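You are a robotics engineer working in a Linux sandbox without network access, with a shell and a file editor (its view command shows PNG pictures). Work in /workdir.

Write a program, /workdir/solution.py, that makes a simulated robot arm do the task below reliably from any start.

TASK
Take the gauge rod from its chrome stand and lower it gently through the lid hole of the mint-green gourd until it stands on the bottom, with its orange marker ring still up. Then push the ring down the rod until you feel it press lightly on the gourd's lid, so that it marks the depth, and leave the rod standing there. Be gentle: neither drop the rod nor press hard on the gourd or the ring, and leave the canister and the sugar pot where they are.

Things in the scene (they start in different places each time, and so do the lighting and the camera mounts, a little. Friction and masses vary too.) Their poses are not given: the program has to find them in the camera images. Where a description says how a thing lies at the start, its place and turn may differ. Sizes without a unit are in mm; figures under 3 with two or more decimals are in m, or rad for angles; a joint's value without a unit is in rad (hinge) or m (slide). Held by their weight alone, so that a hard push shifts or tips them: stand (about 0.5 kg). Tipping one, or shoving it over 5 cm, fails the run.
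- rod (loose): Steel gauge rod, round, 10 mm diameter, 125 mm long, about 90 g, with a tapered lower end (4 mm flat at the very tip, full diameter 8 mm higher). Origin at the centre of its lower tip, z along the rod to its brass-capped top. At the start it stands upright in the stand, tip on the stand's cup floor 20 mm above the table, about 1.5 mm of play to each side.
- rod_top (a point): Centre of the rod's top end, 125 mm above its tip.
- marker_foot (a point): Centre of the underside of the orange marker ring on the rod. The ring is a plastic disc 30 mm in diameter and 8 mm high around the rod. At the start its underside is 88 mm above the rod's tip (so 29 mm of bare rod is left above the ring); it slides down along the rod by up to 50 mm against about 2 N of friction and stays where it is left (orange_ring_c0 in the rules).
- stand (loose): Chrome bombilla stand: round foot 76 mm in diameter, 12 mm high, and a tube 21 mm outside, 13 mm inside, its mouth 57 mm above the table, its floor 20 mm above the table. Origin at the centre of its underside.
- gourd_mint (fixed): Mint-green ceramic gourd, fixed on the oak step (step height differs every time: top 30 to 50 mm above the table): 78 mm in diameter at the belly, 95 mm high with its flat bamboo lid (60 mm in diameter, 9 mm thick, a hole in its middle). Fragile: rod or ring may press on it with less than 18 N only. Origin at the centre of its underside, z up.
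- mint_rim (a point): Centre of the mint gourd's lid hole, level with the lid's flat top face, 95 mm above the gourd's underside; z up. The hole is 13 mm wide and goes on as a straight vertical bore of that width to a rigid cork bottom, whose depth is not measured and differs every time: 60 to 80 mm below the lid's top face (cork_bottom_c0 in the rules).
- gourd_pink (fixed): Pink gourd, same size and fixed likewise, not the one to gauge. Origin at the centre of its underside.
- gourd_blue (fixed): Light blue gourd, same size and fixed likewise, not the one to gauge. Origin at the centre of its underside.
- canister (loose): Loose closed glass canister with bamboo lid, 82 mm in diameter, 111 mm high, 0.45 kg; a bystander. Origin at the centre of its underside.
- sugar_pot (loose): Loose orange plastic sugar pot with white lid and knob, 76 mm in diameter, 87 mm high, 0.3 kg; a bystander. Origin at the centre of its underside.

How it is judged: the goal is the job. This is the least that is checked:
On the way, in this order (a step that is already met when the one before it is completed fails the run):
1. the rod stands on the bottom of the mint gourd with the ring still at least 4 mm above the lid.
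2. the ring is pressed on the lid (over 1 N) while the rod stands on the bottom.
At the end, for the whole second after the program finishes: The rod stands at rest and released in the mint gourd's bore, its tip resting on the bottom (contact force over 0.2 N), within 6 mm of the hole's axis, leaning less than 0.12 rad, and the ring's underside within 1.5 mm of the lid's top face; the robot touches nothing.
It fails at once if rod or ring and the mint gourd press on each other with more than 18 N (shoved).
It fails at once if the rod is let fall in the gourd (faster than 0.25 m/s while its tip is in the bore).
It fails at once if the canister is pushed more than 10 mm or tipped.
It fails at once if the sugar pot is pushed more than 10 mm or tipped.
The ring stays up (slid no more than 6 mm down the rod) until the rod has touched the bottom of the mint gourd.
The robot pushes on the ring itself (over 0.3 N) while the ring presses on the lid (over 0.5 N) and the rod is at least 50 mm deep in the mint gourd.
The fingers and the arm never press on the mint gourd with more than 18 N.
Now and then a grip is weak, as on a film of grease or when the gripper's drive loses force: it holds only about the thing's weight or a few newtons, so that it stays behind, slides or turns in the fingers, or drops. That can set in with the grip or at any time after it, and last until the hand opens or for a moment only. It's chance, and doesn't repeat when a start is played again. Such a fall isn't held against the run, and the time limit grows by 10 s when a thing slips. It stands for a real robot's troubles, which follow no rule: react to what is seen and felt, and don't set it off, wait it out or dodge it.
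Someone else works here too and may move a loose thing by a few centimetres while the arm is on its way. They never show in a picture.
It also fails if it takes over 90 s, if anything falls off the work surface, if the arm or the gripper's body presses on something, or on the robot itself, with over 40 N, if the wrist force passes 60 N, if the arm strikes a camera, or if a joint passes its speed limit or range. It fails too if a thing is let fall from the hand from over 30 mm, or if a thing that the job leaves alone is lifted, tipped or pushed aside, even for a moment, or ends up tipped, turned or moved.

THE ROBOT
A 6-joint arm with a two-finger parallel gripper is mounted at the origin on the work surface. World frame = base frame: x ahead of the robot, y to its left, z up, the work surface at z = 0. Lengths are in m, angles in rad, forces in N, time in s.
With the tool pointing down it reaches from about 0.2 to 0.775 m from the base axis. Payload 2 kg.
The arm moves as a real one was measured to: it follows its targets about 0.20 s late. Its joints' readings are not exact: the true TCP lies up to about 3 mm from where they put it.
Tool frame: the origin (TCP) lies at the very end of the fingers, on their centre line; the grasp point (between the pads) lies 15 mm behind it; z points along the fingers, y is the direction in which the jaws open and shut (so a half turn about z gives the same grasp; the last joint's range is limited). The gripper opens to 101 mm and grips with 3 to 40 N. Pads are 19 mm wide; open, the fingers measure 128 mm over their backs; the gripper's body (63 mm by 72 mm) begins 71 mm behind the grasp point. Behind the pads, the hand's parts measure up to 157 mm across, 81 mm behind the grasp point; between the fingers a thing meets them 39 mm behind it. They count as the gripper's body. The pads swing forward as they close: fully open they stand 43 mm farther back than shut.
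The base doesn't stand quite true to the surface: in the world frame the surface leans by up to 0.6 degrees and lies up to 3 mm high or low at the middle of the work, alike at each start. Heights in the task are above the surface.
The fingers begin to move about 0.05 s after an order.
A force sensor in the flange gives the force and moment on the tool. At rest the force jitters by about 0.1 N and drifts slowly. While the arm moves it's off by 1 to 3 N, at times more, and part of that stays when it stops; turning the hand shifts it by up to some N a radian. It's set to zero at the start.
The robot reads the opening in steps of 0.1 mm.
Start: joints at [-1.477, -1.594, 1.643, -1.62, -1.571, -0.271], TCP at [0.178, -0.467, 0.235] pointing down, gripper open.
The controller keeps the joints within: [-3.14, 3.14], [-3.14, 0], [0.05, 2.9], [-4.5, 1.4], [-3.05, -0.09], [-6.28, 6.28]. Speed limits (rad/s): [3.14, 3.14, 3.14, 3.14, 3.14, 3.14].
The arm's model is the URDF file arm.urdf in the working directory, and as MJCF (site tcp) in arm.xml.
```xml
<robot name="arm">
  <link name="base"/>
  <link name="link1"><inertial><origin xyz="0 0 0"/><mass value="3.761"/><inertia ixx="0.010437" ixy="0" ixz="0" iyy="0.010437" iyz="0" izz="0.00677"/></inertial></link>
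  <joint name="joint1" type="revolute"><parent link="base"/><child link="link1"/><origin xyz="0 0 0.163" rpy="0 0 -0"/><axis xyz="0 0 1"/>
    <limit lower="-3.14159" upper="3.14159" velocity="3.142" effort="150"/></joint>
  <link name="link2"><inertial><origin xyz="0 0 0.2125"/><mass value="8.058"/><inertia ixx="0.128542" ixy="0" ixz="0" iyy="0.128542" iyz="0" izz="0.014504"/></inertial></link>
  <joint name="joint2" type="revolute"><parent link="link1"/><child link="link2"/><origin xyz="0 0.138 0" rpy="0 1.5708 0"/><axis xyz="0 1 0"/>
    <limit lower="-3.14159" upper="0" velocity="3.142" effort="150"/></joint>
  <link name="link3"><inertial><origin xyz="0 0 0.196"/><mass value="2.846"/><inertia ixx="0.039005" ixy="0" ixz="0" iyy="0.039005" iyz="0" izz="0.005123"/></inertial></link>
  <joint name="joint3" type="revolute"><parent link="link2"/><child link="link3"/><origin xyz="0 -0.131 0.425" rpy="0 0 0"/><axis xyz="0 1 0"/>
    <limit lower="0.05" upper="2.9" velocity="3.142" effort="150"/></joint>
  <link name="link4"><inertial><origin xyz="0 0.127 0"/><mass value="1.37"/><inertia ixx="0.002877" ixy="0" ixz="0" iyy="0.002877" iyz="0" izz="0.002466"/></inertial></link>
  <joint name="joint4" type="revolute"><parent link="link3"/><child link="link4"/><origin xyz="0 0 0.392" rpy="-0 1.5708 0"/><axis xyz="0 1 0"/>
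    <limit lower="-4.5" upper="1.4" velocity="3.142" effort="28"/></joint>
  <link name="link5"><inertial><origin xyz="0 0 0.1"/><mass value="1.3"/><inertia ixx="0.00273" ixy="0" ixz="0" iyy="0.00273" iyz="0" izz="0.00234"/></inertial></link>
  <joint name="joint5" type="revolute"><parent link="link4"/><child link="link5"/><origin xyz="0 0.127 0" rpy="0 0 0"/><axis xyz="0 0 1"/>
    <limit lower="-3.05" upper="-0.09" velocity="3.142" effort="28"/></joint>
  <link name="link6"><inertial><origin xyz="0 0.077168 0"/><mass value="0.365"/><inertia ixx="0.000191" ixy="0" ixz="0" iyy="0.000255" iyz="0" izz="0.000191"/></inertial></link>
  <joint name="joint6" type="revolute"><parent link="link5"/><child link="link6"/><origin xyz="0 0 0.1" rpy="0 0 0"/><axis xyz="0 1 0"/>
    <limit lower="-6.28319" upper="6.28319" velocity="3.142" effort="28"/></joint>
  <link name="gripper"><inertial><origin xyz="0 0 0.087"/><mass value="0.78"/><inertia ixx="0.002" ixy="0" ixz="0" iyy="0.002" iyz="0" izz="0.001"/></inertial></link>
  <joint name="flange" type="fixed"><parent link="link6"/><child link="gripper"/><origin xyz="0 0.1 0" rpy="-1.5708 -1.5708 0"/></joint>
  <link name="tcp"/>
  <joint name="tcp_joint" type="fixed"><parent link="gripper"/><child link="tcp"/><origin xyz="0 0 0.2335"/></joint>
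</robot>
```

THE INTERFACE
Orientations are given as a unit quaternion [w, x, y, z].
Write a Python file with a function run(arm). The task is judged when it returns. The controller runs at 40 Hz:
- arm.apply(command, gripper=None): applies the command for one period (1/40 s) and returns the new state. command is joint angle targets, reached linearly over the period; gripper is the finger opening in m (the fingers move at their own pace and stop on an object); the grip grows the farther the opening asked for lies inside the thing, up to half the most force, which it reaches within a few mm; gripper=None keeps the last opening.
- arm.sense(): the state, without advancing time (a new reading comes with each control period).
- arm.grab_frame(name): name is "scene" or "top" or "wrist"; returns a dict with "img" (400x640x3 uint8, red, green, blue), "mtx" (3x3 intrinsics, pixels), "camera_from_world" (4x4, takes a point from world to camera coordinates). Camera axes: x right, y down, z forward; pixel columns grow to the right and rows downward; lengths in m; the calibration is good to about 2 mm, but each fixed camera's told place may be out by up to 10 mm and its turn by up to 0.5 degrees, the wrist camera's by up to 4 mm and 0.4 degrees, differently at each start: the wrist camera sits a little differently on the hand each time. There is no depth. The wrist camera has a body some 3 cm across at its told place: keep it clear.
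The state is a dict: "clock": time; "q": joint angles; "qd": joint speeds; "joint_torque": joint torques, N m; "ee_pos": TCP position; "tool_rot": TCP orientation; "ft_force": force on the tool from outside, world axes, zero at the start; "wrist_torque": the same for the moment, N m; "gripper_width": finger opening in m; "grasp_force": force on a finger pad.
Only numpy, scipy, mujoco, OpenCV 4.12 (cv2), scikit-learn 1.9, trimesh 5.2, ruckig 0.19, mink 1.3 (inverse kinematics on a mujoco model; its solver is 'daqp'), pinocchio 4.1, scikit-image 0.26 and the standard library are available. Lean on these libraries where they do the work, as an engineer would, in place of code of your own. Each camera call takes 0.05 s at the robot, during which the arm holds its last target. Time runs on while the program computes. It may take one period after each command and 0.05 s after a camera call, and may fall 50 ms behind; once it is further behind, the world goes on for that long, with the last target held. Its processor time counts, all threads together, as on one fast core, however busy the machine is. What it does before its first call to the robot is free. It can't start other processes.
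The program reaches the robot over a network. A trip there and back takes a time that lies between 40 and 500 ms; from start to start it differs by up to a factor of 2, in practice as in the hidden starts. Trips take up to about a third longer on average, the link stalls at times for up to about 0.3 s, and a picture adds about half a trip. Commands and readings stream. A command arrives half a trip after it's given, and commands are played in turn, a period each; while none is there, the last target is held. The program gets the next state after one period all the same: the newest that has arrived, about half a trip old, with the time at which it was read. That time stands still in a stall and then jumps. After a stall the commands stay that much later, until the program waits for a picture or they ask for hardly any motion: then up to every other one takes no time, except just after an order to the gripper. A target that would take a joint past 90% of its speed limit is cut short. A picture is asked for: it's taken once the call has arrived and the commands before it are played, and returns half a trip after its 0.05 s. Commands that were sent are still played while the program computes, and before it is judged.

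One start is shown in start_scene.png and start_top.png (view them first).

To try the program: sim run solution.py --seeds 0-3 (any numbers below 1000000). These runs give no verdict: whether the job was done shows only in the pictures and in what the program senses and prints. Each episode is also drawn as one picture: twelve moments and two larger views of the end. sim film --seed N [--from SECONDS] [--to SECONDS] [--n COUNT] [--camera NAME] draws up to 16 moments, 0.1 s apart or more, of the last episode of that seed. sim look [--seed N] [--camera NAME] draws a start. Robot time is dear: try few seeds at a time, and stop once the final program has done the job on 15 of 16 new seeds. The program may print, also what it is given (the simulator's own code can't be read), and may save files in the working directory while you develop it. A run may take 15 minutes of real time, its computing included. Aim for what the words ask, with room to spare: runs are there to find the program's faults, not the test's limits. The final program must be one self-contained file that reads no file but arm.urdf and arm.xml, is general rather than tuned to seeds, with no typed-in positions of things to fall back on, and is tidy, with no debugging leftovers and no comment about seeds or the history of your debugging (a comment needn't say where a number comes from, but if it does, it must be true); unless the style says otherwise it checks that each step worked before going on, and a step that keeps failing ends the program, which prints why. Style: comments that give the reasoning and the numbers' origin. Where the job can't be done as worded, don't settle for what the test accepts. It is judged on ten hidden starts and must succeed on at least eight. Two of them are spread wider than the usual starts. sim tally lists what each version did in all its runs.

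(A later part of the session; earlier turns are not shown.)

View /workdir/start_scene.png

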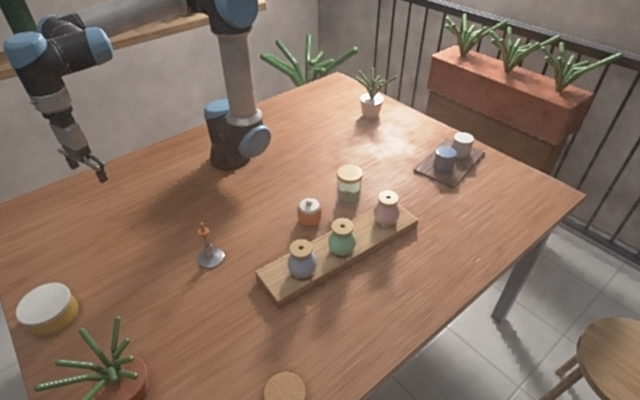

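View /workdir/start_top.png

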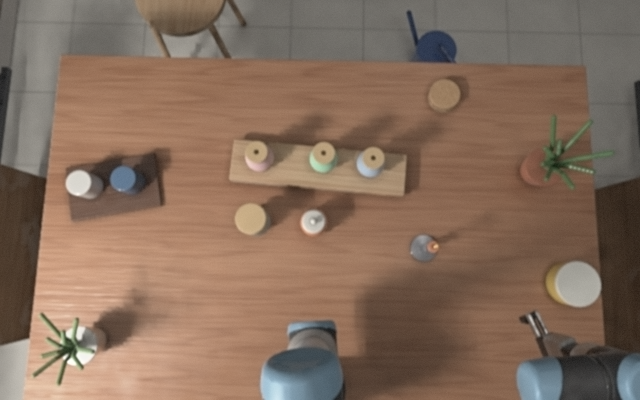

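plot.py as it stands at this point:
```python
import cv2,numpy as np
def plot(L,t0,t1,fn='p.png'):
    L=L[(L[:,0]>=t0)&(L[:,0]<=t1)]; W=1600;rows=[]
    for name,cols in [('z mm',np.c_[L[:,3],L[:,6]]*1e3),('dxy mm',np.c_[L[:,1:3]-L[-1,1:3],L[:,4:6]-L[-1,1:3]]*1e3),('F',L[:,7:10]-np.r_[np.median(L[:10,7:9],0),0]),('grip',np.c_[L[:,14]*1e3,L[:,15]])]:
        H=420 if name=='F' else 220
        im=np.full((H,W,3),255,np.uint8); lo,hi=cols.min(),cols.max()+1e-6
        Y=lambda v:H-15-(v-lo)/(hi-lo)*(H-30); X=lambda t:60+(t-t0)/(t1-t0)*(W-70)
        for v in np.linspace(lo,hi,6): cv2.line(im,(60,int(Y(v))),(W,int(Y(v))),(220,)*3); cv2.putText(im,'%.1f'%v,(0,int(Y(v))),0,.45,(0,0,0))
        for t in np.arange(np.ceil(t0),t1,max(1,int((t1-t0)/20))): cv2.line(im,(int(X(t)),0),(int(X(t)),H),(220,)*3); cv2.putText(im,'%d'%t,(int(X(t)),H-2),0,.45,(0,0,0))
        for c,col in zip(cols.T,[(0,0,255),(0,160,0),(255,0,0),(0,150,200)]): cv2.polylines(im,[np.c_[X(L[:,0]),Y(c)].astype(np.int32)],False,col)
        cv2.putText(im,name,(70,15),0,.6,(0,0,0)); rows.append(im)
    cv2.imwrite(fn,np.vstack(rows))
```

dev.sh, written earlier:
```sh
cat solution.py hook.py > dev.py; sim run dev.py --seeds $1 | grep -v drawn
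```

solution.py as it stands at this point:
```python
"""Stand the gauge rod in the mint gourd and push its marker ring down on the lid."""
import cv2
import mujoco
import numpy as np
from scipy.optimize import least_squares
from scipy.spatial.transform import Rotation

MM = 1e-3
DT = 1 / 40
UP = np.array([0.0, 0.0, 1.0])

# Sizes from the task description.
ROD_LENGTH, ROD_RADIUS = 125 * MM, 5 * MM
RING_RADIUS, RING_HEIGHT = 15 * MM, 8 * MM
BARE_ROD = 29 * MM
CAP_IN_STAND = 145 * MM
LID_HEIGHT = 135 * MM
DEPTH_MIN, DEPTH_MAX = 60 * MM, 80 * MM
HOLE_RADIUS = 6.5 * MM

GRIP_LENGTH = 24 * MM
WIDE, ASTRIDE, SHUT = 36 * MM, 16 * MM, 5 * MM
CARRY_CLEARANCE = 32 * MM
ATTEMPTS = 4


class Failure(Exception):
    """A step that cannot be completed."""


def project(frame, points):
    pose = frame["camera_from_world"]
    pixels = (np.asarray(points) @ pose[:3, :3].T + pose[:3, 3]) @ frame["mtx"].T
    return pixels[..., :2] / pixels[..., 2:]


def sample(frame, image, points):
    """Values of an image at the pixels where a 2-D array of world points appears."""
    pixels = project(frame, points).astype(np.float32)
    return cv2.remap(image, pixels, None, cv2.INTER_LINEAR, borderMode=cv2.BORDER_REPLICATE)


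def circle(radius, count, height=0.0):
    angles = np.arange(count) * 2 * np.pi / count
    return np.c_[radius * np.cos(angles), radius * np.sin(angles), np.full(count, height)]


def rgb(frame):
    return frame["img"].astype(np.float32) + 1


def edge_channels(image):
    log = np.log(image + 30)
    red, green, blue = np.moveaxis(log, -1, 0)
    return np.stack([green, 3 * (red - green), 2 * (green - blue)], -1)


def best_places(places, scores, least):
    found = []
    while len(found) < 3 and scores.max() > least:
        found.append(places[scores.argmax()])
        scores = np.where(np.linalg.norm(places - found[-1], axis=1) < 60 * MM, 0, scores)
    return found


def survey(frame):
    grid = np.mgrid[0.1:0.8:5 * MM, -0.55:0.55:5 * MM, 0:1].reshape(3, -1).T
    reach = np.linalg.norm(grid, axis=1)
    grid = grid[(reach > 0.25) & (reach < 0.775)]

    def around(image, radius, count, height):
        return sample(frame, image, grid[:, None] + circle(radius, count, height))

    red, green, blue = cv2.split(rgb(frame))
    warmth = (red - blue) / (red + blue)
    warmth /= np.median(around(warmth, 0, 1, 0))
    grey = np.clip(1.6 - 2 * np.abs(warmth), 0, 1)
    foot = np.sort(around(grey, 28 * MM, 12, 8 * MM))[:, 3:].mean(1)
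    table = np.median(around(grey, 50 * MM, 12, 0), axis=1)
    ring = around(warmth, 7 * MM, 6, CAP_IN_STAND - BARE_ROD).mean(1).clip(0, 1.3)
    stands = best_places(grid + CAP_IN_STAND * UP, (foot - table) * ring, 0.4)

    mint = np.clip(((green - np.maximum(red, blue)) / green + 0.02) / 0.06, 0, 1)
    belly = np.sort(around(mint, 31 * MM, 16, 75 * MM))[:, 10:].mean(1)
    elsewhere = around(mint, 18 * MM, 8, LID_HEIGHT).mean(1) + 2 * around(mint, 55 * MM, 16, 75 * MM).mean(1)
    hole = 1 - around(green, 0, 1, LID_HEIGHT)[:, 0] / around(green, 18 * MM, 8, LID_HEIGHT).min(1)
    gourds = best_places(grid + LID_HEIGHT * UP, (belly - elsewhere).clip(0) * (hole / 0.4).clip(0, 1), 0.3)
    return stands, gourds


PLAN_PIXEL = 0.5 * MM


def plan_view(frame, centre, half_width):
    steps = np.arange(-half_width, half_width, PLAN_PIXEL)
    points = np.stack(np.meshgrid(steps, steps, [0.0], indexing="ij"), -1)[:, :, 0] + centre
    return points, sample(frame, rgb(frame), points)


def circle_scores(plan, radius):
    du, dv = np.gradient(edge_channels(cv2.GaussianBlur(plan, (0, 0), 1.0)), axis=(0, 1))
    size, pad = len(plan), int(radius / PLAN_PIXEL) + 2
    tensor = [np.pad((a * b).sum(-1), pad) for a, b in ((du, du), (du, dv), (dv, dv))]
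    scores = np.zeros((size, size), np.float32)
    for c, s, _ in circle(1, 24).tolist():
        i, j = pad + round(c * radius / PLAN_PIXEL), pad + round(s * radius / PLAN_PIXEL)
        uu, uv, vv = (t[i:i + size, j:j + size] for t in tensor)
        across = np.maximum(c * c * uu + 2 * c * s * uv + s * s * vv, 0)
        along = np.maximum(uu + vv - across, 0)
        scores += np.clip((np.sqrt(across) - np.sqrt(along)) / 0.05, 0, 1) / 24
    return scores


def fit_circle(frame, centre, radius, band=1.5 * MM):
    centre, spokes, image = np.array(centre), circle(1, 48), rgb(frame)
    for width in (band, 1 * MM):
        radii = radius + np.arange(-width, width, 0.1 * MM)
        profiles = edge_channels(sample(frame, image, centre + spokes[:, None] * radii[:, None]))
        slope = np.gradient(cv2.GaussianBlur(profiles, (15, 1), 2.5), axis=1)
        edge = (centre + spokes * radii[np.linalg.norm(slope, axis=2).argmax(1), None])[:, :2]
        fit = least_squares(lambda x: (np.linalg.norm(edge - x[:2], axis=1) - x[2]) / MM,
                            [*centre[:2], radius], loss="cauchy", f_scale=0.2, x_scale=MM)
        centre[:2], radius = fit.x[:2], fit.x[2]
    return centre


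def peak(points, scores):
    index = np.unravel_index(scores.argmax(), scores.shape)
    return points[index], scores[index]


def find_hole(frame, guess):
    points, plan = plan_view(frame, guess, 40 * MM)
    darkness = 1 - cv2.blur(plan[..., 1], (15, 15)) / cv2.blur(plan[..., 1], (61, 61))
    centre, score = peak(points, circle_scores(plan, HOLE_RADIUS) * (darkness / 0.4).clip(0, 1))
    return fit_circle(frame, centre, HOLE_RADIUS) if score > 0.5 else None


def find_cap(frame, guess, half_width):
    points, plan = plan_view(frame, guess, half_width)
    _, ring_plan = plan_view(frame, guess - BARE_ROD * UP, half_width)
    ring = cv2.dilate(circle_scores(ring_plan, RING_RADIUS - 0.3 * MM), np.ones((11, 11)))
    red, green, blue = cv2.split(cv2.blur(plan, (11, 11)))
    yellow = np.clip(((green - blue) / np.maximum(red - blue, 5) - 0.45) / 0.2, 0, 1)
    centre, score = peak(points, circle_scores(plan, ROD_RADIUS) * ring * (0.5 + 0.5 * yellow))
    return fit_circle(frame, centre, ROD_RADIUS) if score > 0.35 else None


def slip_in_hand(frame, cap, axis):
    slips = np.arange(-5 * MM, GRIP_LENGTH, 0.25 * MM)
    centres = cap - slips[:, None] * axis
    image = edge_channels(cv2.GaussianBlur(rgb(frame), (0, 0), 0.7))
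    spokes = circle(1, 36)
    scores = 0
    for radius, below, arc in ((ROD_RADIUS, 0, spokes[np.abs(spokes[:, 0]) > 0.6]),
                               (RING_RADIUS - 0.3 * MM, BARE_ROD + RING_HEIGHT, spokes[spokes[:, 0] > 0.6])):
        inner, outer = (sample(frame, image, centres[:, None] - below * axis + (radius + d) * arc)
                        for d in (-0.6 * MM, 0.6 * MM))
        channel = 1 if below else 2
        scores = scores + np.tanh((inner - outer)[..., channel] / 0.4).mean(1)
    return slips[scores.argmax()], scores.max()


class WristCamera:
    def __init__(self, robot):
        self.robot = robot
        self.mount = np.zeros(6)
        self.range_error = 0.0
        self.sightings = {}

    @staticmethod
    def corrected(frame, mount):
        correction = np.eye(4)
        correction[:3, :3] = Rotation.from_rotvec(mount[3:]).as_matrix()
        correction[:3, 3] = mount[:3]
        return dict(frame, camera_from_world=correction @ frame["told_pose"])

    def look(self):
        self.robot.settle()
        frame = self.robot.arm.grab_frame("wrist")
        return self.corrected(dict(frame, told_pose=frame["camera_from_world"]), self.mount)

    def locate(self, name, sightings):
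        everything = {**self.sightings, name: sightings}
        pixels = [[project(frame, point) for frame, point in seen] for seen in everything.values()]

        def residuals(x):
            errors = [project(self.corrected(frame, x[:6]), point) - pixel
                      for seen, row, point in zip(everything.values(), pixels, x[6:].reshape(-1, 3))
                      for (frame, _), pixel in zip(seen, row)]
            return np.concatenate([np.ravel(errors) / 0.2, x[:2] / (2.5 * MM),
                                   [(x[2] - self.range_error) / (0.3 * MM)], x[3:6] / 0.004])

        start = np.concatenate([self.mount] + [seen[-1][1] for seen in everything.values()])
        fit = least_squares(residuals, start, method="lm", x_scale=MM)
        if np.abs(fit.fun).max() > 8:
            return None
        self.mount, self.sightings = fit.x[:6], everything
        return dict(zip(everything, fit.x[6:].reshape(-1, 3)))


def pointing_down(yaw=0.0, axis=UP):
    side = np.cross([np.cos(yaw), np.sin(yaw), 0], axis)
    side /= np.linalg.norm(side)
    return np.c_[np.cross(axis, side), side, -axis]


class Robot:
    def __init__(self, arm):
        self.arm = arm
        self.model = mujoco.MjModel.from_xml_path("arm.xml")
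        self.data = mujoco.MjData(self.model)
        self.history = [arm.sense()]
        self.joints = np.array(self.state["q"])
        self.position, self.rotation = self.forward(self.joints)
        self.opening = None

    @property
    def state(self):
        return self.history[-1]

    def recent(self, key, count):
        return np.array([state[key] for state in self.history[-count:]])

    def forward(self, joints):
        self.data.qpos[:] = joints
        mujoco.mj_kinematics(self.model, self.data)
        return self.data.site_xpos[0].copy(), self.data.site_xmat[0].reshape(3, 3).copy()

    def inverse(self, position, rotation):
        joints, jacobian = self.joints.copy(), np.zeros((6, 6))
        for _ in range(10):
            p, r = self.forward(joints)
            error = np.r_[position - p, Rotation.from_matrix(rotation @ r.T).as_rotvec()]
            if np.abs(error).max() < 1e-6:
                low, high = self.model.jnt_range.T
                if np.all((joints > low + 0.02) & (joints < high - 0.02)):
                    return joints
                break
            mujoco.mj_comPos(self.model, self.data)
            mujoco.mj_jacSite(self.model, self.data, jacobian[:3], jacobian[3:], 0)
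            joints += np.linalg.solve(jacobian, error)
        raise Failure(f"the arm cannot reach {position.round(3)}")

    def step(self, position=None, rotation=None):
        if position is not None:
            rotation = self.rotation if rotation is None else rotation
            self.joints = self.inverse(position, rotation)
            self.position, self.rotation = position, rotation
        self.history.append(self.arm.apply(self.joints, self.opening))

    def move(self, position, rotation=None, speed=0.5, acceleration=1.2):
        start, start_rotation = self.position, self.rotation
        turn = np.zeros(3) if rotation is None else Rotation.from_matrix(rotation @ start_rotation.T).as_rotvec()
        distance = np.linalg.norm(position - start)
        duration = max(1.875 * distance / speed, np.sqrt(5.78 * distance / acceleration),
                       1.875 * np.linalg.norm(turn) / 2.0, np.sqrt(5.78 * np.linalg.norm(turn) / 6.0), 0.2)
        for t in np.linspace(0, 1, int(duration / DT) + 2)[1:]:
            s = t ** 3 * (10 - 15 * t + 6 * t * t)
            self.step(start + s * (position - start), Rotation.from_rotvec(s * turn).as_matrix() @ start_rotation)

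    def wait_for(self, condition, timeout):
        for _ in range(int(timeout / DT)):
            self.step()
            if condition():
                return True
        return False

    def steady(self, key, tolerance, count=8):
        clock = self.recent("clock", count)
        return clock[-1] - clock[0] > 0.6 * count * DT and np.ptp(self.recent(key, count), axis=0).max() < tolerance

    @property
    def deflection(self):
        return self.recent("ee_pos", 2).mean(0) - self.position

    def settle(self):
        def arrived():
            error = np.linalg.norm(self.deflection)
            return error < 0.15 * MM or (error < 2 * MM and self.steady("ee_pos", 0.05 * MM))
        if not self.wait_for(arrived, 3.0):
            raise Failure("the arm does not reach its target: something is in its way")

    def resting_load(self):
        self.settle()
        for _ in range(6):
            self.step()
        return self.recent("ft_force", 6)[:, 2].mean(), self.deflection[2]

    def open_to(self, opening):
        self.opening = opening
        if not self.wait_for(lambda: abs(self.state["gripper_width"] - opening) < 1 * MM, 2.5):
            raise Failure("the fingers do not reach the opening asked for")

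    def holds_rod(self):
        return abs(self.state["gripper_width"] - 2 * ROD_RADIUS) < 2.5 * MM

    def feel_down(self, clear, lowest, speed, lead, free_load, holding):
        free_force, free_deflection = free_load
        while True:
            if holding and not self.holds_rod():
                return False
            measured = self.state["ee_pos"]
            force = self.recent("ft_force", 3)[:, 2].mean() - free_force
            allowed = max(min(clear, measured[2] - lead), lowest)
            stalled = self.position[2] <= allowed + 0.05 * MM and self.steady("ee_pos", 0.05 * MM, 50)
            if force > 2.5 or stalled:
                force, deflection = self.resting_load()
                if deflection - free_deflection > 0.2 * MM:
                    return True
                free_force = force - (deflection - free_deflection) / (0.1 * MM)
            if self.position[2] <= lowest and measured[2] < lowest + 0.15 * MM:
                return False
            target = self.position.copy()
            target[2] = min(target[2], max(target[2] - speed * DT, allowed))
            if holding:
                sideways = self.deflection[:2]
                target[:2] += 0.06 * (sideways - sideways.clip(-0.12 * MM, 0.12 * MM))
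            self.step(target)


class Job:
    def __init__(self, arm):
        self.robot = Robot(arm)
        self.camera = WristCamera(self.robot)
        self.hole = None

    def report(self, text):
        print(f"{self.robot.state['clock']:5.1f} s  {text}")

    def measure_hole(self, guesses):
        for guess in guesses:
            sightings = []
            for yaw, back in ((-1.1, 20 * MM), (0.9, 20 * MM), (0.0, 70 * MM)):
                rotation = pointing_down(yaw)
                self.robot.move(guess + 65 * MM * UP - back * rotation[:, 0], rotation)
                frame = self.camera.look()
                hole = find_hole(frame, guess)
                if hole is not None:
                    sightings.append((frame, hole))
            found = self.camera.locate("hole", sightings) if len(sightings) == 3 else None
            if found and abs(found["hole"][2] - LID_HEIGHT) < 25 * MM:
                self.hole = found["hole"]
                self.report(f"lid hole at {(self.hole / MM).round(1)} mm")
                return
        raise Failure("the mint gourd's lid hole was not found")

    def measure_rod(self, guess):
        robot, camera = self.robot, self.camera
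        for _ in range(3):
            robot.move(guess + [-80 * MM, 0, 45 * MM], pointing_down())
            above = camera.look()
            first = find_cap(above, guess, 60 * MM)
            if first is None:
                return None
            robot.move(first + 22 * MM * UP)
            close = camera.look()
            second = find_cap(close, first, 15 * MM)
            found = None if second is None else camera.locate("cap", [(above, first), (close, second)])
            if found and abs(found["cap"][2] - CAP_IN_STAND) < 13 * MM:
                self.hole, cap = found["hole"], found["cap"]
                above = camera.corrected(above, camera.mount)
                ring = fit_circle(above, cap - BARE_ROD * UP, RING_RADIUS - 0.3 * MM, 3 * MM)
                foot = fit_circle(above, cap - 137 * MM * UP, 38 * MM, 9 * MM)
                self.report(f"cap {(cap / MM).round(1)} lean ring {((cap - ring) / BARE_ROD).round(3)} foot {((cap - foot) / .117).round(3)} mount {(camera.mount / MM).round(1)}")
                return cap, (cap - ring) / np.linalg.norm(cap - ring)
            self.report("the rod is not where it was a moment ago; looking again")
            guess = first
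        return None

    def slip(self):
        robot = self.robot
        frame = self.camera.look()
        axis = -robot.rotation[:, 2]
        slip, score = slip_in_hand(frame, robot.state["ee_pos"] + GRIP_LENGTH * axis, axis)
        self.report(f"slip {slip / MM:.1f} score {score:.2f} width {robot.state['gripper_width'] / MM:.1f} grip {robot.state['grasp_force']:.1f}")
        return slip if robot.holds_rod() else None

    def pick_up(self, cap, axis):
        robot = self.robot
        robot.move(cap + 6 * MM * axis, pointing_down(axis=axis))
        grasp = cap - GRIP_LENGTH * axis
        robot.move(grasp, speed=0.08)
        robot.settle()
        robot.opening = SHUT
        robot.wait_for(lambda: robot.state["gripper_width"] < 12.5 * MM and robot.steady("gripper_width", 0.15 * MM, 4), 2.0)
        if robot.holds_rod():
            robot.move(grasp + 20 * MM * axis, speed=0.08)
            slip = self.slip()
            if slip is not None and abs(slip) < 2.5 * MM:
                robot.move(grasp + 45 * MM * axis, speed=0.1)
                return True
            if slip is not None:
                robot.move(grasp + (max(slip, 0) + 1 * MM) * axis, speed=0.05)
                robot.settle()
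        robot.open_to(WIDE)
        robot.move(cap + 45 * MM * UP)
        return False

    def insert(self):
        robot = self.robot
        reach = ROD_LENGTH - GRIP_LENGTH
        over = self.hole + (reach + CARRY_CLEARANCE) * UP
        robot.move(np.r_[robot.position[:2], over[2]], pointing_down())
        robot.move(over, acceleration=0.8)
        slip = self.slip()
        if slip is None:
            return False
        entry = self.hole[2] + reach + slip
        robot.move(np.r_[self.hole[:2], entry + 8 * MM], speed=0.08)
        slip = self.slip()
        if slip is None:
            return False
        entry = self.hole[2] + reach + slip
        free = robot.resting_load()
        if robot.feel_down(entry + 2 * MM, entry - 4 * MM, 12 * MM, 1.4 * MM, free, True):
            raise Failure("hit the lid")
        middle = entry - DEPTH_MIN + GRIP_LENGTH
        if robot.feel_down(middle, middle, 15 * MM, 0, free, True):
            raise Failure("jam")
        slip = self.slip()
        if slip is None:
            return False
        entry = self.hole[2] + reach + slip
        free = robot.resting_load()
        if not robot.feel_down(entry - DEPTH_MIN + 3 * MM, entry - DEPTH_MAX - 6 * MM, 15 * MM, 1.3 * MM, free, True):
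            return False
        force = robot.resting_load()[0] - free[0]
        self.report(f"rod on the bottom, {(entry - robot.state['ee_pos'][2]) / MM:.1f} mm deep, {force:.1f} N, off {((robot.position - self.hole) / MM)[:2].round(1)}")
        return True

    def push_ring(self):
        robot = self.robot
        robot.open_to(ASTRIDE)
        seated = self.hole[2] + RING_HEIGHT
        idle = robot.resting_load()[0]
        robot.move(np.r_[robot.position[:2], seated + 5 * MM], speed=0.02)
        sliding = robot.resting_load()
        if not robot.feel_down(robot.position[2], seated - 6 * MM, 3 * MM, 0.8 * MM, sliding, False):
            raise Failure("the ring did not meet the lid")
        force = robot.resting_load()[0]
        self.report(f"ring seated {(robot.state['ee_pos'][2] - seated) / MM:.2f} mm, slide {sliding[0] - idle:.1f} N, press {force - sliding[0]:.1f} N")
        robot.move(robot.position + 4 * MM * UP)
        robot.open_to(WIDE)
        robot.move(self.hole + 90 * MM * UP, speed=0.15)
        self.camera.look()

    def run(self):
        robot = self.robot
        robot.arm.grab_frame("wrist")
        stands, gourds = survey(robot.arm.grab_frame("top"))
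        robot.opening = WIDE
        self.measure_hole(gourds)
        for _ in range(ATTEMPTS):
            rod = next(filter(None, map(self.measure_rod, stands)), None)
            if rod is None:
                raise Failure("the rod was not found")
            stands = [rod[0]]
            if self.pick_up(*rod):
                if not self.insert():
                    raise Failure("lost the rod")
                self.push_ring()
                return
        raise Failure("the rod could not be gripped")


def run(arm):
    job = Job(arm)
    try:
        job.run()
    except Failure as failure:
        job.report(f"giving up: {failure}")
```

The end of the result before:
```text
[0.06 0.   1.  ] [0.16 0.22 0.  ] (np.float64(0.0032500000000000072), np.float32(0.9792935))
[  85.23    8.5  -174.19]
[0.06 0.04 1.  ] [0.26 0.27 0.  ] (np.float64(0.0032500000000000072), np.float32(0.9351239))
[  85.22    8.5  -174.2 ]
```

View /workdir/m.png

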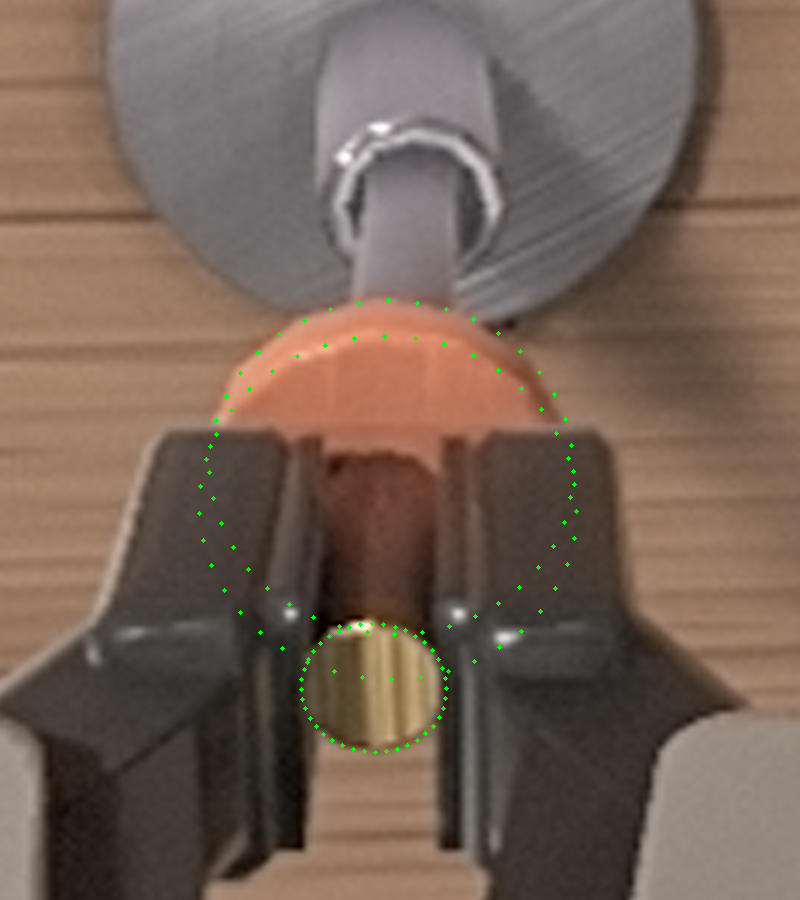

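```bash
cd /workdir; cat > t3.py <<'E'
import cv2,numpy as np
def corners(img):
    red=cv2.resize(img[235:300,:,0].astype(np.float32),None,fx=4,fy=4,interpolation=cv2.INTER_CUBIC)
    out=[]
    for sgn,(a,b) in((1,(90,190)),(-1,(390,490))):
        p=red[:,a*4:b*4]
        dark=np.percentile(p,8); bg=np.median(p[:30])
        m=(p<(dark+bg)/2).astype(np.uint8)
        m=cv2.morphologyEx(m,cv2.MORPH_OPEN,np.ones((5,5)))
        n,l,st,_=cv2.connectedComponentsWithStats(m); m=l==1+st[1:,4].argmax()
        v,u=np.nonzero(m); s=sgn*u-1.5*v; k=np.argsort(s)[-12:]
        top=np.sort(v)[150]
        rows=[(np.nonzero(m[r])[0].min() if sgn>0 else np.nonzero(m[r])[0].max()) for r in range(top+12,top+50)]
        out.append((a+u[k].mean()/4,235+v[k].mean()/4,a+np.mean(rows)/4,235+top/4))
    return np.array(out)
if __name__=='__main__':
  truth={1:-1.7,2:2.98,3:-3.06,4:4.34,5:.5}
  for s in range(24):
    c=corners(cv2.imread(f'looks/wrist_{s}.png')[:,:,::-1]); d=c[1]-c[0]
    print(s,d.round(2),round(d[2]-d[0]*1.17,2),c[:,3].mean(),truth.get(s,''))
E
python t3.py
```

```text
0 [284.75  -0.5  365.14  -1.25] 31.98 267.375 
1 [284.    -0.75 364.13  -1.  ] 31.85 265.0 -1.7
2 [281.94   2.19 360.36   1.5 ] 30.49 267.25 2.98
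3 [ 2.8735e+02  7.3000e-01  3.6803e+02 -2.5000e-01] 31.83 261.625 -3.06
4 [279.46   0.   357.43  -0.75] 30.46 255.125 4.34
5 [282.85   1.54 361.89   1.  ] 30.95 251.0 0.5
6 [289.81  -1.   370.63  -1.5 ] 31.55 264.0 
7 [ 2.8565e+02 -3.3000e-01  3.6538e+02 -1.0000e+00] 31.17 261.5 
8 [284.56   1.48 364.89   1.  ] 31.95 263.5 
9 [286.44   0.44 366.17   0.  ] 31.04 261.0 
10 [279.33  -0.81 358.03  -1.  ] 31.21 264.0 
11 [280.29   1.83 358.31   1.25] 30.37 266.875 
12 [ 2.8969e+02 -6.0000e-02  3.7077e+02  0.0000e+00] 31.84 259.75 
13 [286.71   1.   367.88   0.75] 32.43 262.375 
14 [ 2.8456e+02 -2.3000e-01  3.6434e+02 -5.0000e-01] 31.4 265.25 
15 [2.8940e+02 2.1000e-01 3.6995e+02 2.5000e-01] 31.35 261.375 
16 [286.71   0.92 367.33   0.5 ] 31.88 268.0 
17 [289.67   1.5  371.62   1.5 ] 32.71 256.75 
18 [288.06   1.25 368.58   1.  ] 31.55 269.25 
19 [284.19   2.44 363.33   1.75] 30.83 262.875 
20 [287.65   0.52 367.43  -0.75] 30.89 261.625 
21 [286.19   0.69 366.58   0.  ] 31.74 257.75 
22 [281.23  -0.98 359.8   -1.25] 30.76 262.375 
23 [289.15   1.02 370.7    1.  ] 32.4 266.25
```

```bash
cd /workdir; python - <<'E'
s=open('solution.py').read()
i=s.index("def slip_in_hand"); j=s.index("class WristCamera")
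s=s[:i]+'''def slip_in_hand(frame):
    slips = np.arange(-7 * MM, GRIP_LENGTH, 0.25 * MM)
    caps = (GRIP_LENGTH - slips)[:, None, None] * UP
    image = edge_channels(cv2.GaussianBlur(rgb(frame), (0, 0), 0.7))
    spokes = circle(1, 48)

    def edge(centres, radius, arc):
        inner, outer = (sample(frame, image, centres + (radius + d) * arc) for d in (-0.3 * MM, 0.3 * MM))
        return np.tanh(np.linalg.norm(inner - outer, axis=2) / 0.6).mean(1)

    red, green, blue = sample(frame, rgb(frame), caps + circle(3.5 * MM, 12)).mean(1).T
    yellow = np.clip(((green - blue) / np.maximum(red - blue, 5) - 0.4) / 0.2, 0, 1)
    scores = (edge(caps, ROD_RADIUS, spokes[np.abs(spokes[:, 0]) > 0.6]) + 0.3 * yellow
              + edge(caps - (BARE_ROD + RING_HEIGHT) * UP, RING_RADIUS - 0.5 * MM, spokes[spokes[:, 0] > 0.6]))
    return slips[scores.argmax()], scores.max()


def pad_spacing(frame):
    zoom, corners = 4, []
    for inward, columns in ((1, slice(90, 190)), (-1, slice(390, 490))):
        patch = cv2.resize(rgb(frame)[235:300, columns, 0], None, fx=zoom, fy=zoom, interpolation=cv2.INTER_CUBIC)
        dark = patch < (np.percentile(patch, 8) + np.median(patch[:30])) / 2
        dark = cv2.morphologyEx(dark.astype(np.uint8), cv2.MORPH_OPEN, np.ones((5, 5)))
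        _, labels, stats, _ = cv2.connectedComponentsWithStats(dark)
        v, u = np.nonzero(labels == 1 + stats[1:, cv2.CC_STAT_AREA].argmax())
        corners.append(columns.start + u[np.argsort(inward * u - 1.5 * v)[-12:]].mean() / zoom)
    return corners[1] - corners[0]


'''+s[j:]
s=s.replace('''        self.range_error = 0.0
''','''        self.range_error = 0.0
''').replace('''        robot.arm.grab_frame("wrist")
''','''        spacing = pad_spacing(robot.arm.grab_frame("wrist"))
        self.camera.range_error = -0.85 * MM * (spacing - 283.7)
        self.report(f"spacing {spacing:.2f} {robot.state['gripper_width']}")
''').replace('''        axis = -robot.rotation[:, 2]
        slip, score = slip_in_hand(frame, robot.state["ee_pos"] + GRIP_LENGTH * axis, axis)
''','''        hand = np.eye(4)
        hand[:3, :3], hand[:3, 3] = robot.rotation * [1, -1, -1], robot.state["ee_pos"]
        slip, score = slip_in_hand(dict(frame, camera_from_world=frame["camera_from_world"] @ hand))
''').replace("seated + 5 * MM","seated + 4 * MM")
open('solution.py','w').write(s)
E
rm data/r_*; bash dev.sh 5-10
```

```text
seed 5: ran (58.3 s, 0.11 s of it while the program computed)
  peaks (forces smoothed over 0.04 s; joint_speed as a share of its limit): {'wrist_N': 6.18, 'joint_speed': 0.62}
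  printed:
      0.0 s  spacing 282.79 0.100793
     10.3 s  lid hole at [627.7 196.5 137.5] mm
     15.0 s  cap [376.9 271.5 148.9] lean ring [0.058 0.003 1.   ] foot [ 0.048 -0.006  1.171] mount [ 0.9 -2.9  0.8  2.3  2.1 -5.4]
     19.4 s  slip 0.5 score 1.07 width 8.7 grip 18.6
     23.4 s  slip 0.5 score 0.95 width 8.7 grip 18.6
     25.2 s  slip 0.5 score 1.04 width 8.7 grip 18.6
     32.4 s  slip 0.5 score 1.04 width 8.7 grip 18.6
     44.8 s  rod on the bottom, 77.9 mm deep, 6.9 N, off [-0.  0.]
     53.6 s  ring seated -0.75 mm, slide 2.4 N, press 2.2 N
    data/r_168713.pkl
seed 6: ran (49.97 s, 0.13 s of it while the program computed)
  peaks (forces smoothed over 0.04 s; joint_speed as a share of its limit): {'wrist_N': 5.79, 'joint_speed': 0.62}
  printed:
      0.0 s  spacing 289.65 0.100793
      9.5 s  lid hole at [636.3 123.9 131.4] mm
     13.7 s  cap [500.1  90.8 145.2] lean ring [-0.006 -0.037  1.   ] foot [-0.01  -0.044  1.171] mount [ 0.4  1.6 -5.  -0.6  3.1 -6.1]
     18.1 s  slip 0.5 score 0.96 width 8.8 grip 18.1
     21.8 s  slip 0.8 score 0.88 width 8.8 grip 18.1
     23.5 s  slip 0.8 score 1.03 width 8.8 grip 18.1
     30.0 s  slip 0.8 score 1.24 width 8.8 grip 18.1
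     38.7 s  rod on the bottom, 70.4 mm deep, 6.0 N, off [0. 0.]
     45.5 s  ring seated 1.88 mm, slide 2.3 N, press 2.9 N
    data/r_168531.pkl
seed 7: ran (51.82 s, 0.07 s of it while the program computed)
  peaks (forces smoothed over 0.04 s; joint_speed as a share of its limit): {'wrist_N': 5.71, 'joint_speed': 0.59}
  printed:
      0.0 s  spacing 285.67 0.100793
      8.6 s  lid hole at [ 616.2 -118.5  139.8] mm
     12.9 s  cap [465.3 114.1 147.4] lean ring [-0.018  0.008  1.   ] foot [-0.017 -0.005  1.171] mount [-0.9  0.7 -1.7  0.1  0.7 -9.2]
     16.9 s  slip 1.3 score 1.02 width 8.8 grip 18.3
     20.8 s  slip 5.0 score 0.90 width 8.3 grip 23.3
     22.4 s  slip 5.0 score 0.99 width 8.3 grip 23.3
     28.9 s  slip 5.0 score 0.99 width 8.3 grip 23.3
     39.4 s  rod on the bottom, 77.3 mm deep, 6.7 N, off [0. 0.]
     47.5 s  ring seated -0.30 mm, slide 1.4 N, press 3.6 N
    data/r_167979.pkl
seed 8: ran (47.48 s, 0.08 s of it while the program computed)
  peaks (forces smoothed over 0.04 s; joint_speed as a share of its limit): {'wrist_N': 5.48, 'joint_speed': 0.62}
  printed:
      0.0 s  spacing 284.73 0.100793
      8.8 s  lid hole at [597.6 189.  133.4] mm
     13.0 s  cap [343.4 305.3 150.4] lean ring [-0.012  0.035  1.   ] foot [-0.013  0.019  1.171] mount [-0.7  1.  -0.9 -0.3  0.3 -5.3]
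     16.6 s  slip 1.0 score 0.96 width 8.7 grip 18.7
     20.4 s  slip 1.3 score 0.86 width 8.7 grip 18.7
     21.9 s  slip 1.5 score 0.93 width 8.7 grip 18.7
     27.9 s  slip 1.3 score 0.99 width 8.7 grip 18.7
     36.2 s  rod on the bottom, 73.8 mm deep, 6.5 N, off [0. 0.]
     43.5 s  ring seated -0.41 mm, slide 2.0 N, press 2.6 N
    data/r_167287.pkl
seed 9: ran (51.54 s, 0.14 s of it while the program computed)
  peaks (forces smoothed over 0.04 s; joint_speed as a share of its limit): {'wrist_N': 5.51, 'joint_speed': 0.62}
  printed:
      0.0 s  spacing 286.44 0.100793
      8.8 s  lid hole at [648.3   1.4 137.5] mm
     13.1 s  cap [401.4 197.8 148.8] lean ring [-0.012 -0.033  1.   ] foot [-0.017 -0.036  1.171] mount [ 1.1 -0.2 -2.3  0.3  3.4 -5.4]
     17.1 s  slip 0.8 score 0.83 width 8.8 grip 18.4
     21.0 s  slip 1.0 score 0.85 width 8.8 grip 18.4
     22.6 s  slip 1.0 score 0.86 width 8.8 grip 18.4
     28.9 s  slip 1.0 score 0.82 width 8.8 grip 18.4
     39.5 s  rod on the bottom, 77.5 mm deep, 6.4 N, off [0. 0.]
     47.3 s  ring seated -0.66 mm, slide 2.0 N, press 2.3 N
    data/r_173002.pkl
seed 10: ran (58.0 s, 0.13 s of it while the program computed)
  peaks (forces smoothed over 0.04 s; joint_speed as a share of its limit): {'wrist_N': 6.57, 'joint_speed': 0.62}
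  printed:
      0.0 s  spacing 279.42 0.100793
      9.1 s  lid hole at [650.8 146.3 144.7] mm
     13.0 s  cap [470.5  -8.4 148.3] lean ring [-0.016 -0.029  1.   ] foot [-0.013 -0.043  1.171] mount [-2.9  0.8  3.6 -0.1  1.  -6.1]
     16.6 s  slip 19.5 score 1.07 width 9.3 grip 1.9
     21.3 s  cap [468.6  -5.7 148.4] lean ring [-0.034 -0.003  1.   ] foot [-0.029 -0.02   1.171] mount [-2.8  0.8  3.6 -0.1  0.8 -6.7]
     25.0 s  slip -0.2 score 1.00 width 8.7 grip 18.5
     28.7 s  slip 0.0 score 0.85 width 8.7 grip 18.5
     30.2 s  slip -0.2 score 0.85 width 8.7 grip 18.5
     36.2 s  slip -0.2 score 0.90 width 8.7 grip 18.5
     45.7 s  rod on the bottom, 77.4 mm deep, 5.9 N, off [0. 0.]
     54.0 s  ring seated -2.67 mm, slide 2.3 N, press 4.0 N
    data/r_168223.pkl
6 run
```

```bash
cd /workdir; cat > t4.py <<'E'
from solution import *
import pickle,glob
from plot import plot
I=[]
for fn in sorted(glob.glob('data/r_*')):
  m,H,P,L=pickle.load(open(fn,'rb'))
  f=WristCamera.corrected(dict(P[-3],told_pose=P[-3]['camera_from_world']),m)
  im=cv2.resize(f['img'],None,fx=6,fy=6,interpolation=cv2.INTER_CUBIC)
  for c,r in((H+.008*UP,.002),(H+.016*UP,.005),(H,.0065)):
    for p in project(f,c+circle(r,14)): cv2.circle(im,tuple(((p+.5)*6).astype(int)),1,(0,255,0),-1)
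  u,v=(project(f,H)*6).astype(int); I.append(im[v-130:v+230,u-150:u+150,::-1])
cv2.imwrite('m.png',np.hstack(I))
plot(pickle.load(open('data/r_167979.pkl','rb'))[3],14,22,'p.png');plot(pickle.load(open('data/r_168223.pkl','rb'))[3],14,22,'q.png')
cv2.imwrite('p.png',np.hstack([cv2.resize(cv2.imread(n),(1000,1000)) for n in('p.png','q.png')]))
E
python t4.py
```

View /workdir/m.png

View /workdir/p.png

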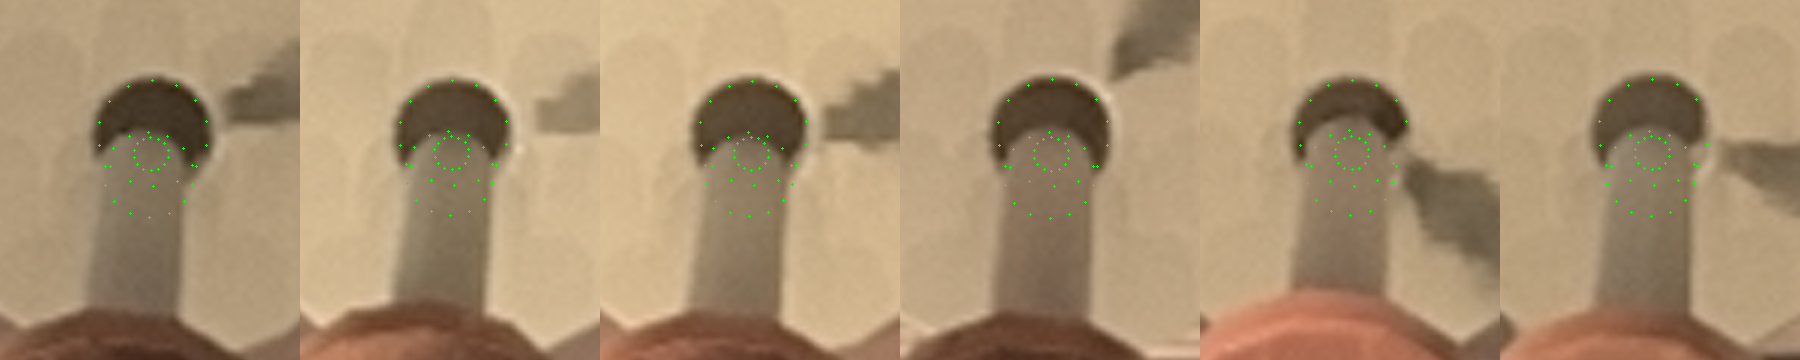

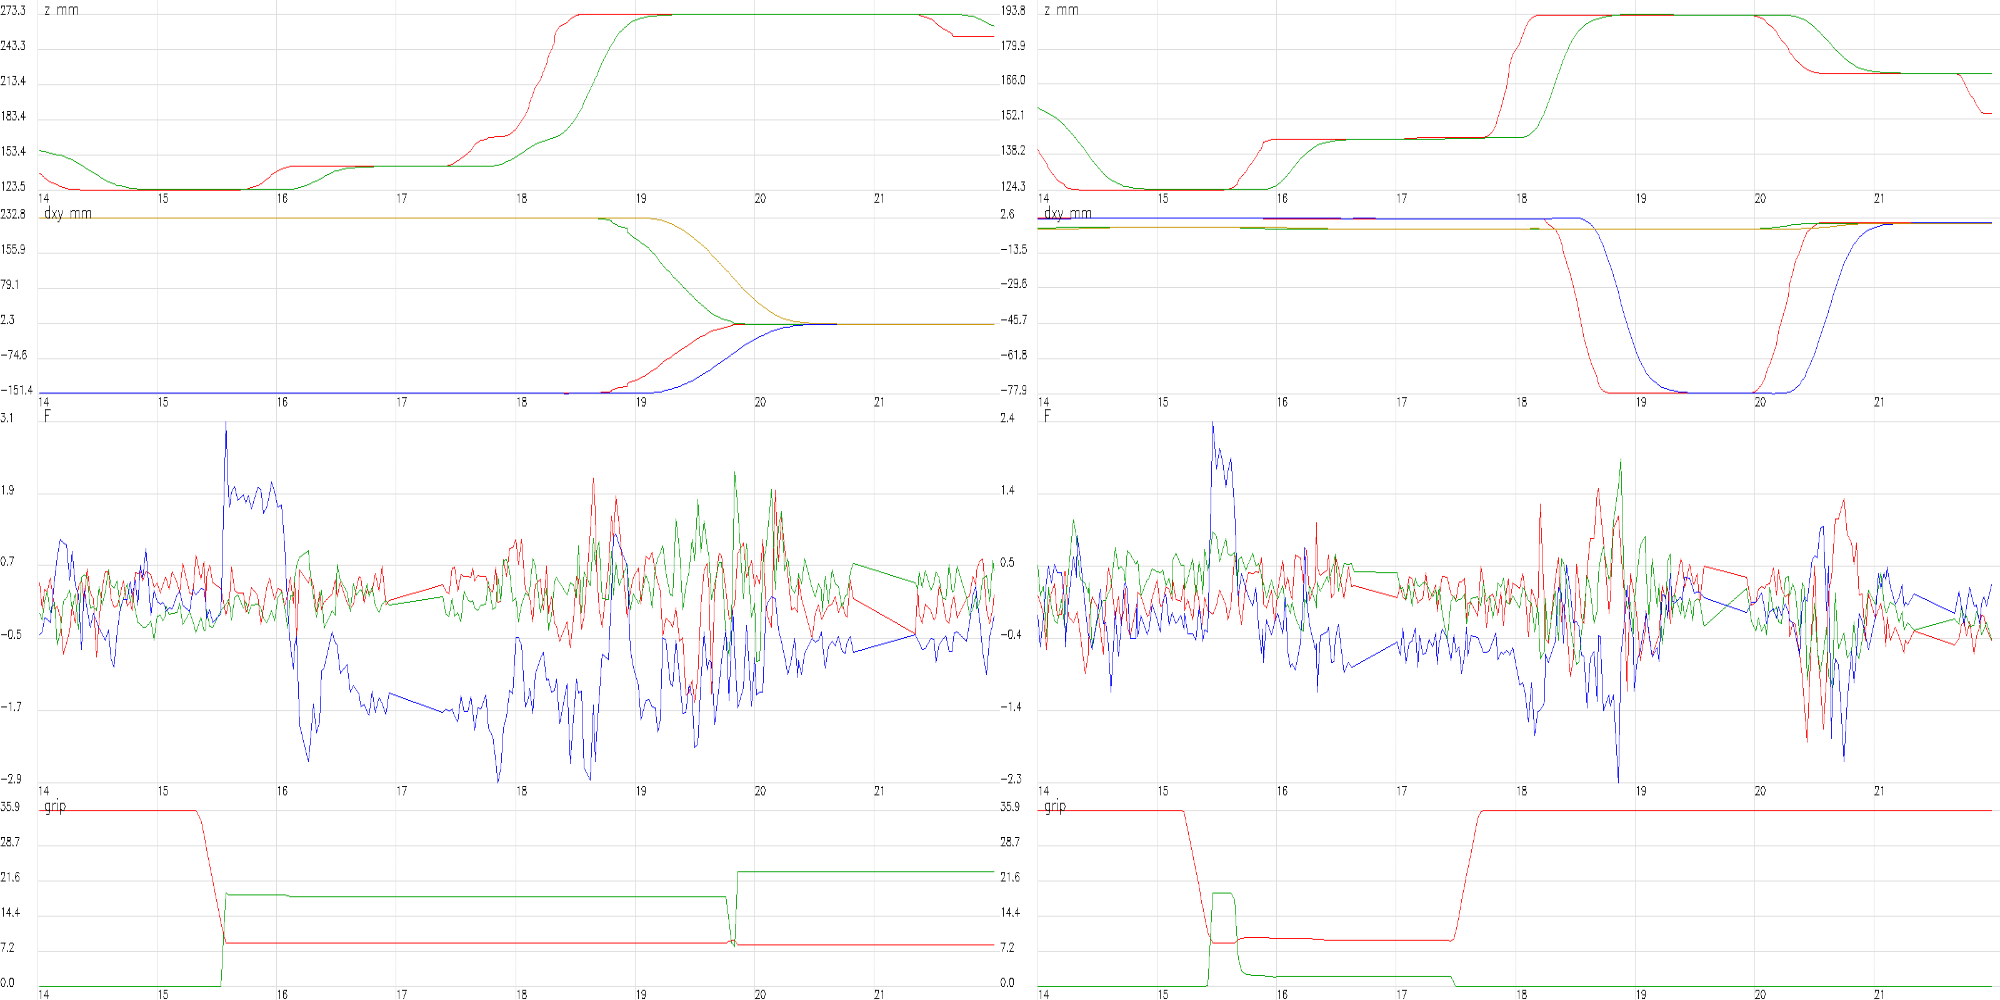

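```bash
cd /workdir; python -c "
import pickle,numpy as np
np.set_printoptions(precision=3,suppress=True,linewidth=150)
x,P,L=pickle.load(open('data/p4.pkl','rb'))
print(np.c_[L[:,0],L[:,3]*1e3,(L[:,6]-L[:,3])*1e3,L[:,9],L[:,15]][-60::4])
x,P,L=pickle.load(open('data/p3_-263.pkl','rb'));L=L[(L[:,0]>73.3)&(L[:,0]<77.8)]
print(np.c_[L[:,0],L[:,6]*1e3,(L[:,6]-L[:,3])*1e3,L[:,9],L[:,15]][::4])
m,H,P,L=pickle.load(open('data/r_168713.pkl','rb'));L=L[(L[:,0]>47.8)&(L[:,0]<54.5)]
print(np.c_[L[:,0],L[:,6]*1e3,(L[:,6]-L[:,3])*1e3,L[:,9],L[:,15]][::3])
"
```

```text
[[41.025 74.085  2.263  2.883  0.959]
 [41.125 73.785  2.268  3.292  0.958]
 [41.225 73.485  2.264  3.025  0.958]
 [41.325 73.26   2.195  3.11   0.957]
 [41.392 73.26   1.993  3.435  0.957]
 [41.533 73.26   1.557  3.207  0.947]
 [41.625 73.26   1.29   2.919  0.947]
 [41.725 73.26   0.992  2.747  0.947]
 [41.833 73.26   0.659  2.887  0.947]
 [41.933 73.26   0.376  3.019  0.946]
 [41.983 73.26   0.269  2.998  0.945]
 [42.125 73.26   0.127  2.782  0.943]
 [42.233 73.26   0.084  2.705  0.943]
 [42.308 73.26   0.072  2.822  0.942]
 [42.383 73.26   0.074  2.687  0.942]]
[[ 73.308 137.889   1.349   3.072   1.191]
 [ 73.417 137.681   1.341   3.211   1.192]
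 [ 73.517 137.481   1.341   2.925   1.193]
 [ 73.6   137.3     1.36    2.81    1.193]
 [ 73.692 137.146   1.406   3.119   1.195]
 [ 73.808 136.881   1.341   3.129   1.437]
 [ 73.85  136.818   1.478   3.841   1.666]
 [ 73.975 136.664   1.524   3.724   1.622]
 [ 74.117 136.434   1.494   3.735   1.749]
 [ 74.217 136.235   1.495   4.268   1.922]
 [ 74.308 136.051   1.511   5.466   2.458]
 [ 74.392 136.008   1.518   7.052   3.157]
 [ 74.5   135.946   1.455   8.22    3.969]
 [ 74.608 135.901   1.411   9.998   4.698]
 [ 74.717 135.837   1.347  12.255   5.674]
 [ 74.808 135.81    1.32   13.072   6.201]
 [ 74.917 135.818   1.328  13.398   6.42 ]
 [ 75.008 135.795   1.305  14.017   6.496]
 [ 75.117 135.8     1.31   13.672   6.531]
 [ 75.192 135.794   1.304  14.27    6.543]
 [ 75.292 135.787   1.297  13.573   6.549]
 [ 75.417 135.789   1.298  13.8     6.552]
 [ 75.483 135.803   1.313  13.848   6.552]
 [ 75.583 135.789   1.298  14.122   6.553]
 [ 75.708 135.796   1.306  13.769   6.553]
 [ 75.808 135.802   1.312  13.626   6.552]
 [ 75.908 135.781   1.291  13.992   6.553]
 [ 75.992 135.796   1.306  13.948   6.553]
 [ 76.108 135.789   1.298  13.914   6.552]
 [ 76.208 135.796   1.306  13.906   6.553]
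 [ 76.3   135.803   1.313  14.099   6.553]
 [ 76.417 135.79    1.3    13.676   6.553]
 [ 76.5   135.809   1.318  14.012   6.553]
 [ 77.15  135.796   0.676  13.835   6.553]
 [ 77.25  135.79   -1.471  14.109   6.552]
 [ 77.342 135.803  -1.687  13.806   6.553]
 [ 77.408 135.81   -1.68   13.58    6.553]
 [ 77.542 135.836  -1.654  12.307   5.616]
 [ 77.65  136.123  -1.367   2.111   0.651]
 [ 77.742 136.557  -0.933   0.096   0.   ]]
[[ 47.808 149.779   0.803   2.241   0.945]
 [ 47.867 149.779   0.809   2.267   0.945]
 [ 47.917 149.777   0.807   2.185   0.945]
 [ 47.992 149.75    0.782   2.562   0.946]
 [ 48.1   149.574   0.752   2.065   0.948]
 [ 48.158 149.461   0.75    2.294   0.948]
 [ 48.233 149.349   0.775   2.371   0.947]
 [ 48.317 149.281   0.777   2.359   0.946]
 [ 48.433 149.232   0.78    2.527   0.946]
 [ 48.492 149.228   0.807   2.229   0.946]
 [ 48.583 149.15    0.756   2.653   0.947]
 [ 48.658 149.049   0.773   2.558   0.947]
 [ 48.725 148.952   0.764   2.43    0.947]
 [ 48.783 148.877   0.764   2.375   0.947]
 [ 48.883 148.778   0.753   2.223   0.947]
 [ 48.958 148.73    0.789   2.423   0.946]
 [ 49.025 148.684   0.797   2.068   0.946]
 [ 49.092 148.627   0.772   2.079   0.947]
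 [ 49.183 148.528   0.77    2.232   0.947]
 [ 49.242 148.459   0.77    2.042   0.947]
 [ 49.333 148.35    0.742   2.349   0.947]
 [ 49.4   148.284   0.775   2.293   0.947]
 [ 49.475 148.214   0.772   2.012   0.947]
 [ 49.55  148.156   0.774   1.997   0.947]
 [ 49.608 148.108   0.777   2.143   0.947]
 [ 49.675 148.044   0.787   2.332   0.947]
 [ 49.75  147.962   0.775   2.478   0.947]
 [ 49.85  147.858   0.776   2.646   0.947]
 [ 49.925 147.778   0.766   2.486   0.947]
 [ 49.992 147.736   0.795   2.716   0.947]
 [ 50.083 147.65    0.784   2.341   0.947]
 [ 50.142 147.594   0.778   2.252   0.948]
 [ 50.217 147.528   0.784   2.658   0.948]
 [ 50.308 147.414   0.763   2.592   0.948]
 [ 50.367 147.35    0.782   2.427   0.948]
 [ 50.408 147.296   0.8     2.926   0.948]
 [ 50.458 147.266   0.775   2.384   0.948]
 [ 50.567 147.169   0.778   2.326   0.947]
 [ 50.675 147.08    0.767   2.152   0.948]
 [ 50.758 146.993   0.774   2.559   0.948]
 [ 50.8   146.929   0.754   2.196   0.948]
 [ 50.892 146.846   0.779   2.277   0.948]
 [ 50.975 146.782   0.775   2.378   0.948]
 [ 51.05  146.719   0.783   2.076   0.948]
 [ 51.117 146.647   0.761   2.177   0.948]
 [ 51.208 146.564   0.781   2.104   0.948]
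 [ 51.25  146.519   0.782   2.139   0.948]
 [ 51.325 146.441   0.76    2.178   0.948]
 [ 51.425 146.337   0.774   1.917   0.948]
 [ 51.5   146.265   0.778   1.644   0.948]
 [ 51.567 146.206   0.783   2.073   0.948]
 [ 51.65  146.118   0.775   2.283   0.948]
 [ 51.717 146.067   0.787   2.219   0.948]
 [ 51.783 146.      0.78    1.933   0.949]
 [ 51.808 145.984   0.784   1.824   0.949]
 [ 51.958 145.83    0.709   2.514   0.949]
 [ 52.    145.776   0.783   2.264   0.949]
 [ 52.092 145.692   0.766   2.392   0.949]
 [ 52.183 145.602   0.767   2.113   0.949]
 [ 52.242 145.54    0.782   2.265   0.949]
 [ 52.317 145.509   0.799   2.003   0.948]
 [ 52.408 145.422   0.773   2.25    0.949]
 [ 52.475 145.348   0.77    1.972   0.949]
 [ 52.533 145.279   0.776   1.919   1.012]
 [ 52.608 145.218   0.783   2.565   1.202]
 [ 52.7   145.154   0.776   2.816   1.389]
 [ 52.775 145.136   0.787   3.648   1.515]
 [ 52.85  145.099   0.789   3.487   1.658]
 [ 52.9   145.083   0.791   3.717   1.762]
 [ 52.975 145.043   0.796   3.808   1.928]
 [ 53.075 144.996   0.788   4.69    2.151]
 [ 53.142 144.967   0.782   4.64    2.279]
 [ 53.233 144.95    0.783   5.139   2.407]
 [ 53.308 144.924   0.757   5.611   2.489]
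 [ 53.35  144.925   0.758   5.318   2.509]
 [ 53.425 144.878   0.71    4.222   1.996]
 [ 53.533 144.794   0.626   4.675   2.182]
 [ 53.583 144.793   0.579   4.916   2.235]
 [ 53.65  144.775  -0.979   4.857   2.296]
 [ 53.75  144.769  -3.093   4.791   2.338]
 [ 53.808 144.772  -3.395   5.072   2.349]
 [ 53.842 144.772  -3.395   5.081   2.352]
 [ 53.983 144.758  -3.409   5.371   2.345]
 [ 54.    144.776  -3.391   4.962   2.303]
 [ 54.    144.776  -3.391   4.962   2.303]
 [ 54.    144.776  -3.391   4.962   2.303]
 [ 54.225 146.617  -1.55    0.605   0.   ]
 [ 54.317 147.485  -0.682   0.608   0.   ]
 [ 54.417 147.905  -0.275   0.447   0.   ]
 [ 54.492 148.053  -0.794   0.583   0.   ]]
```

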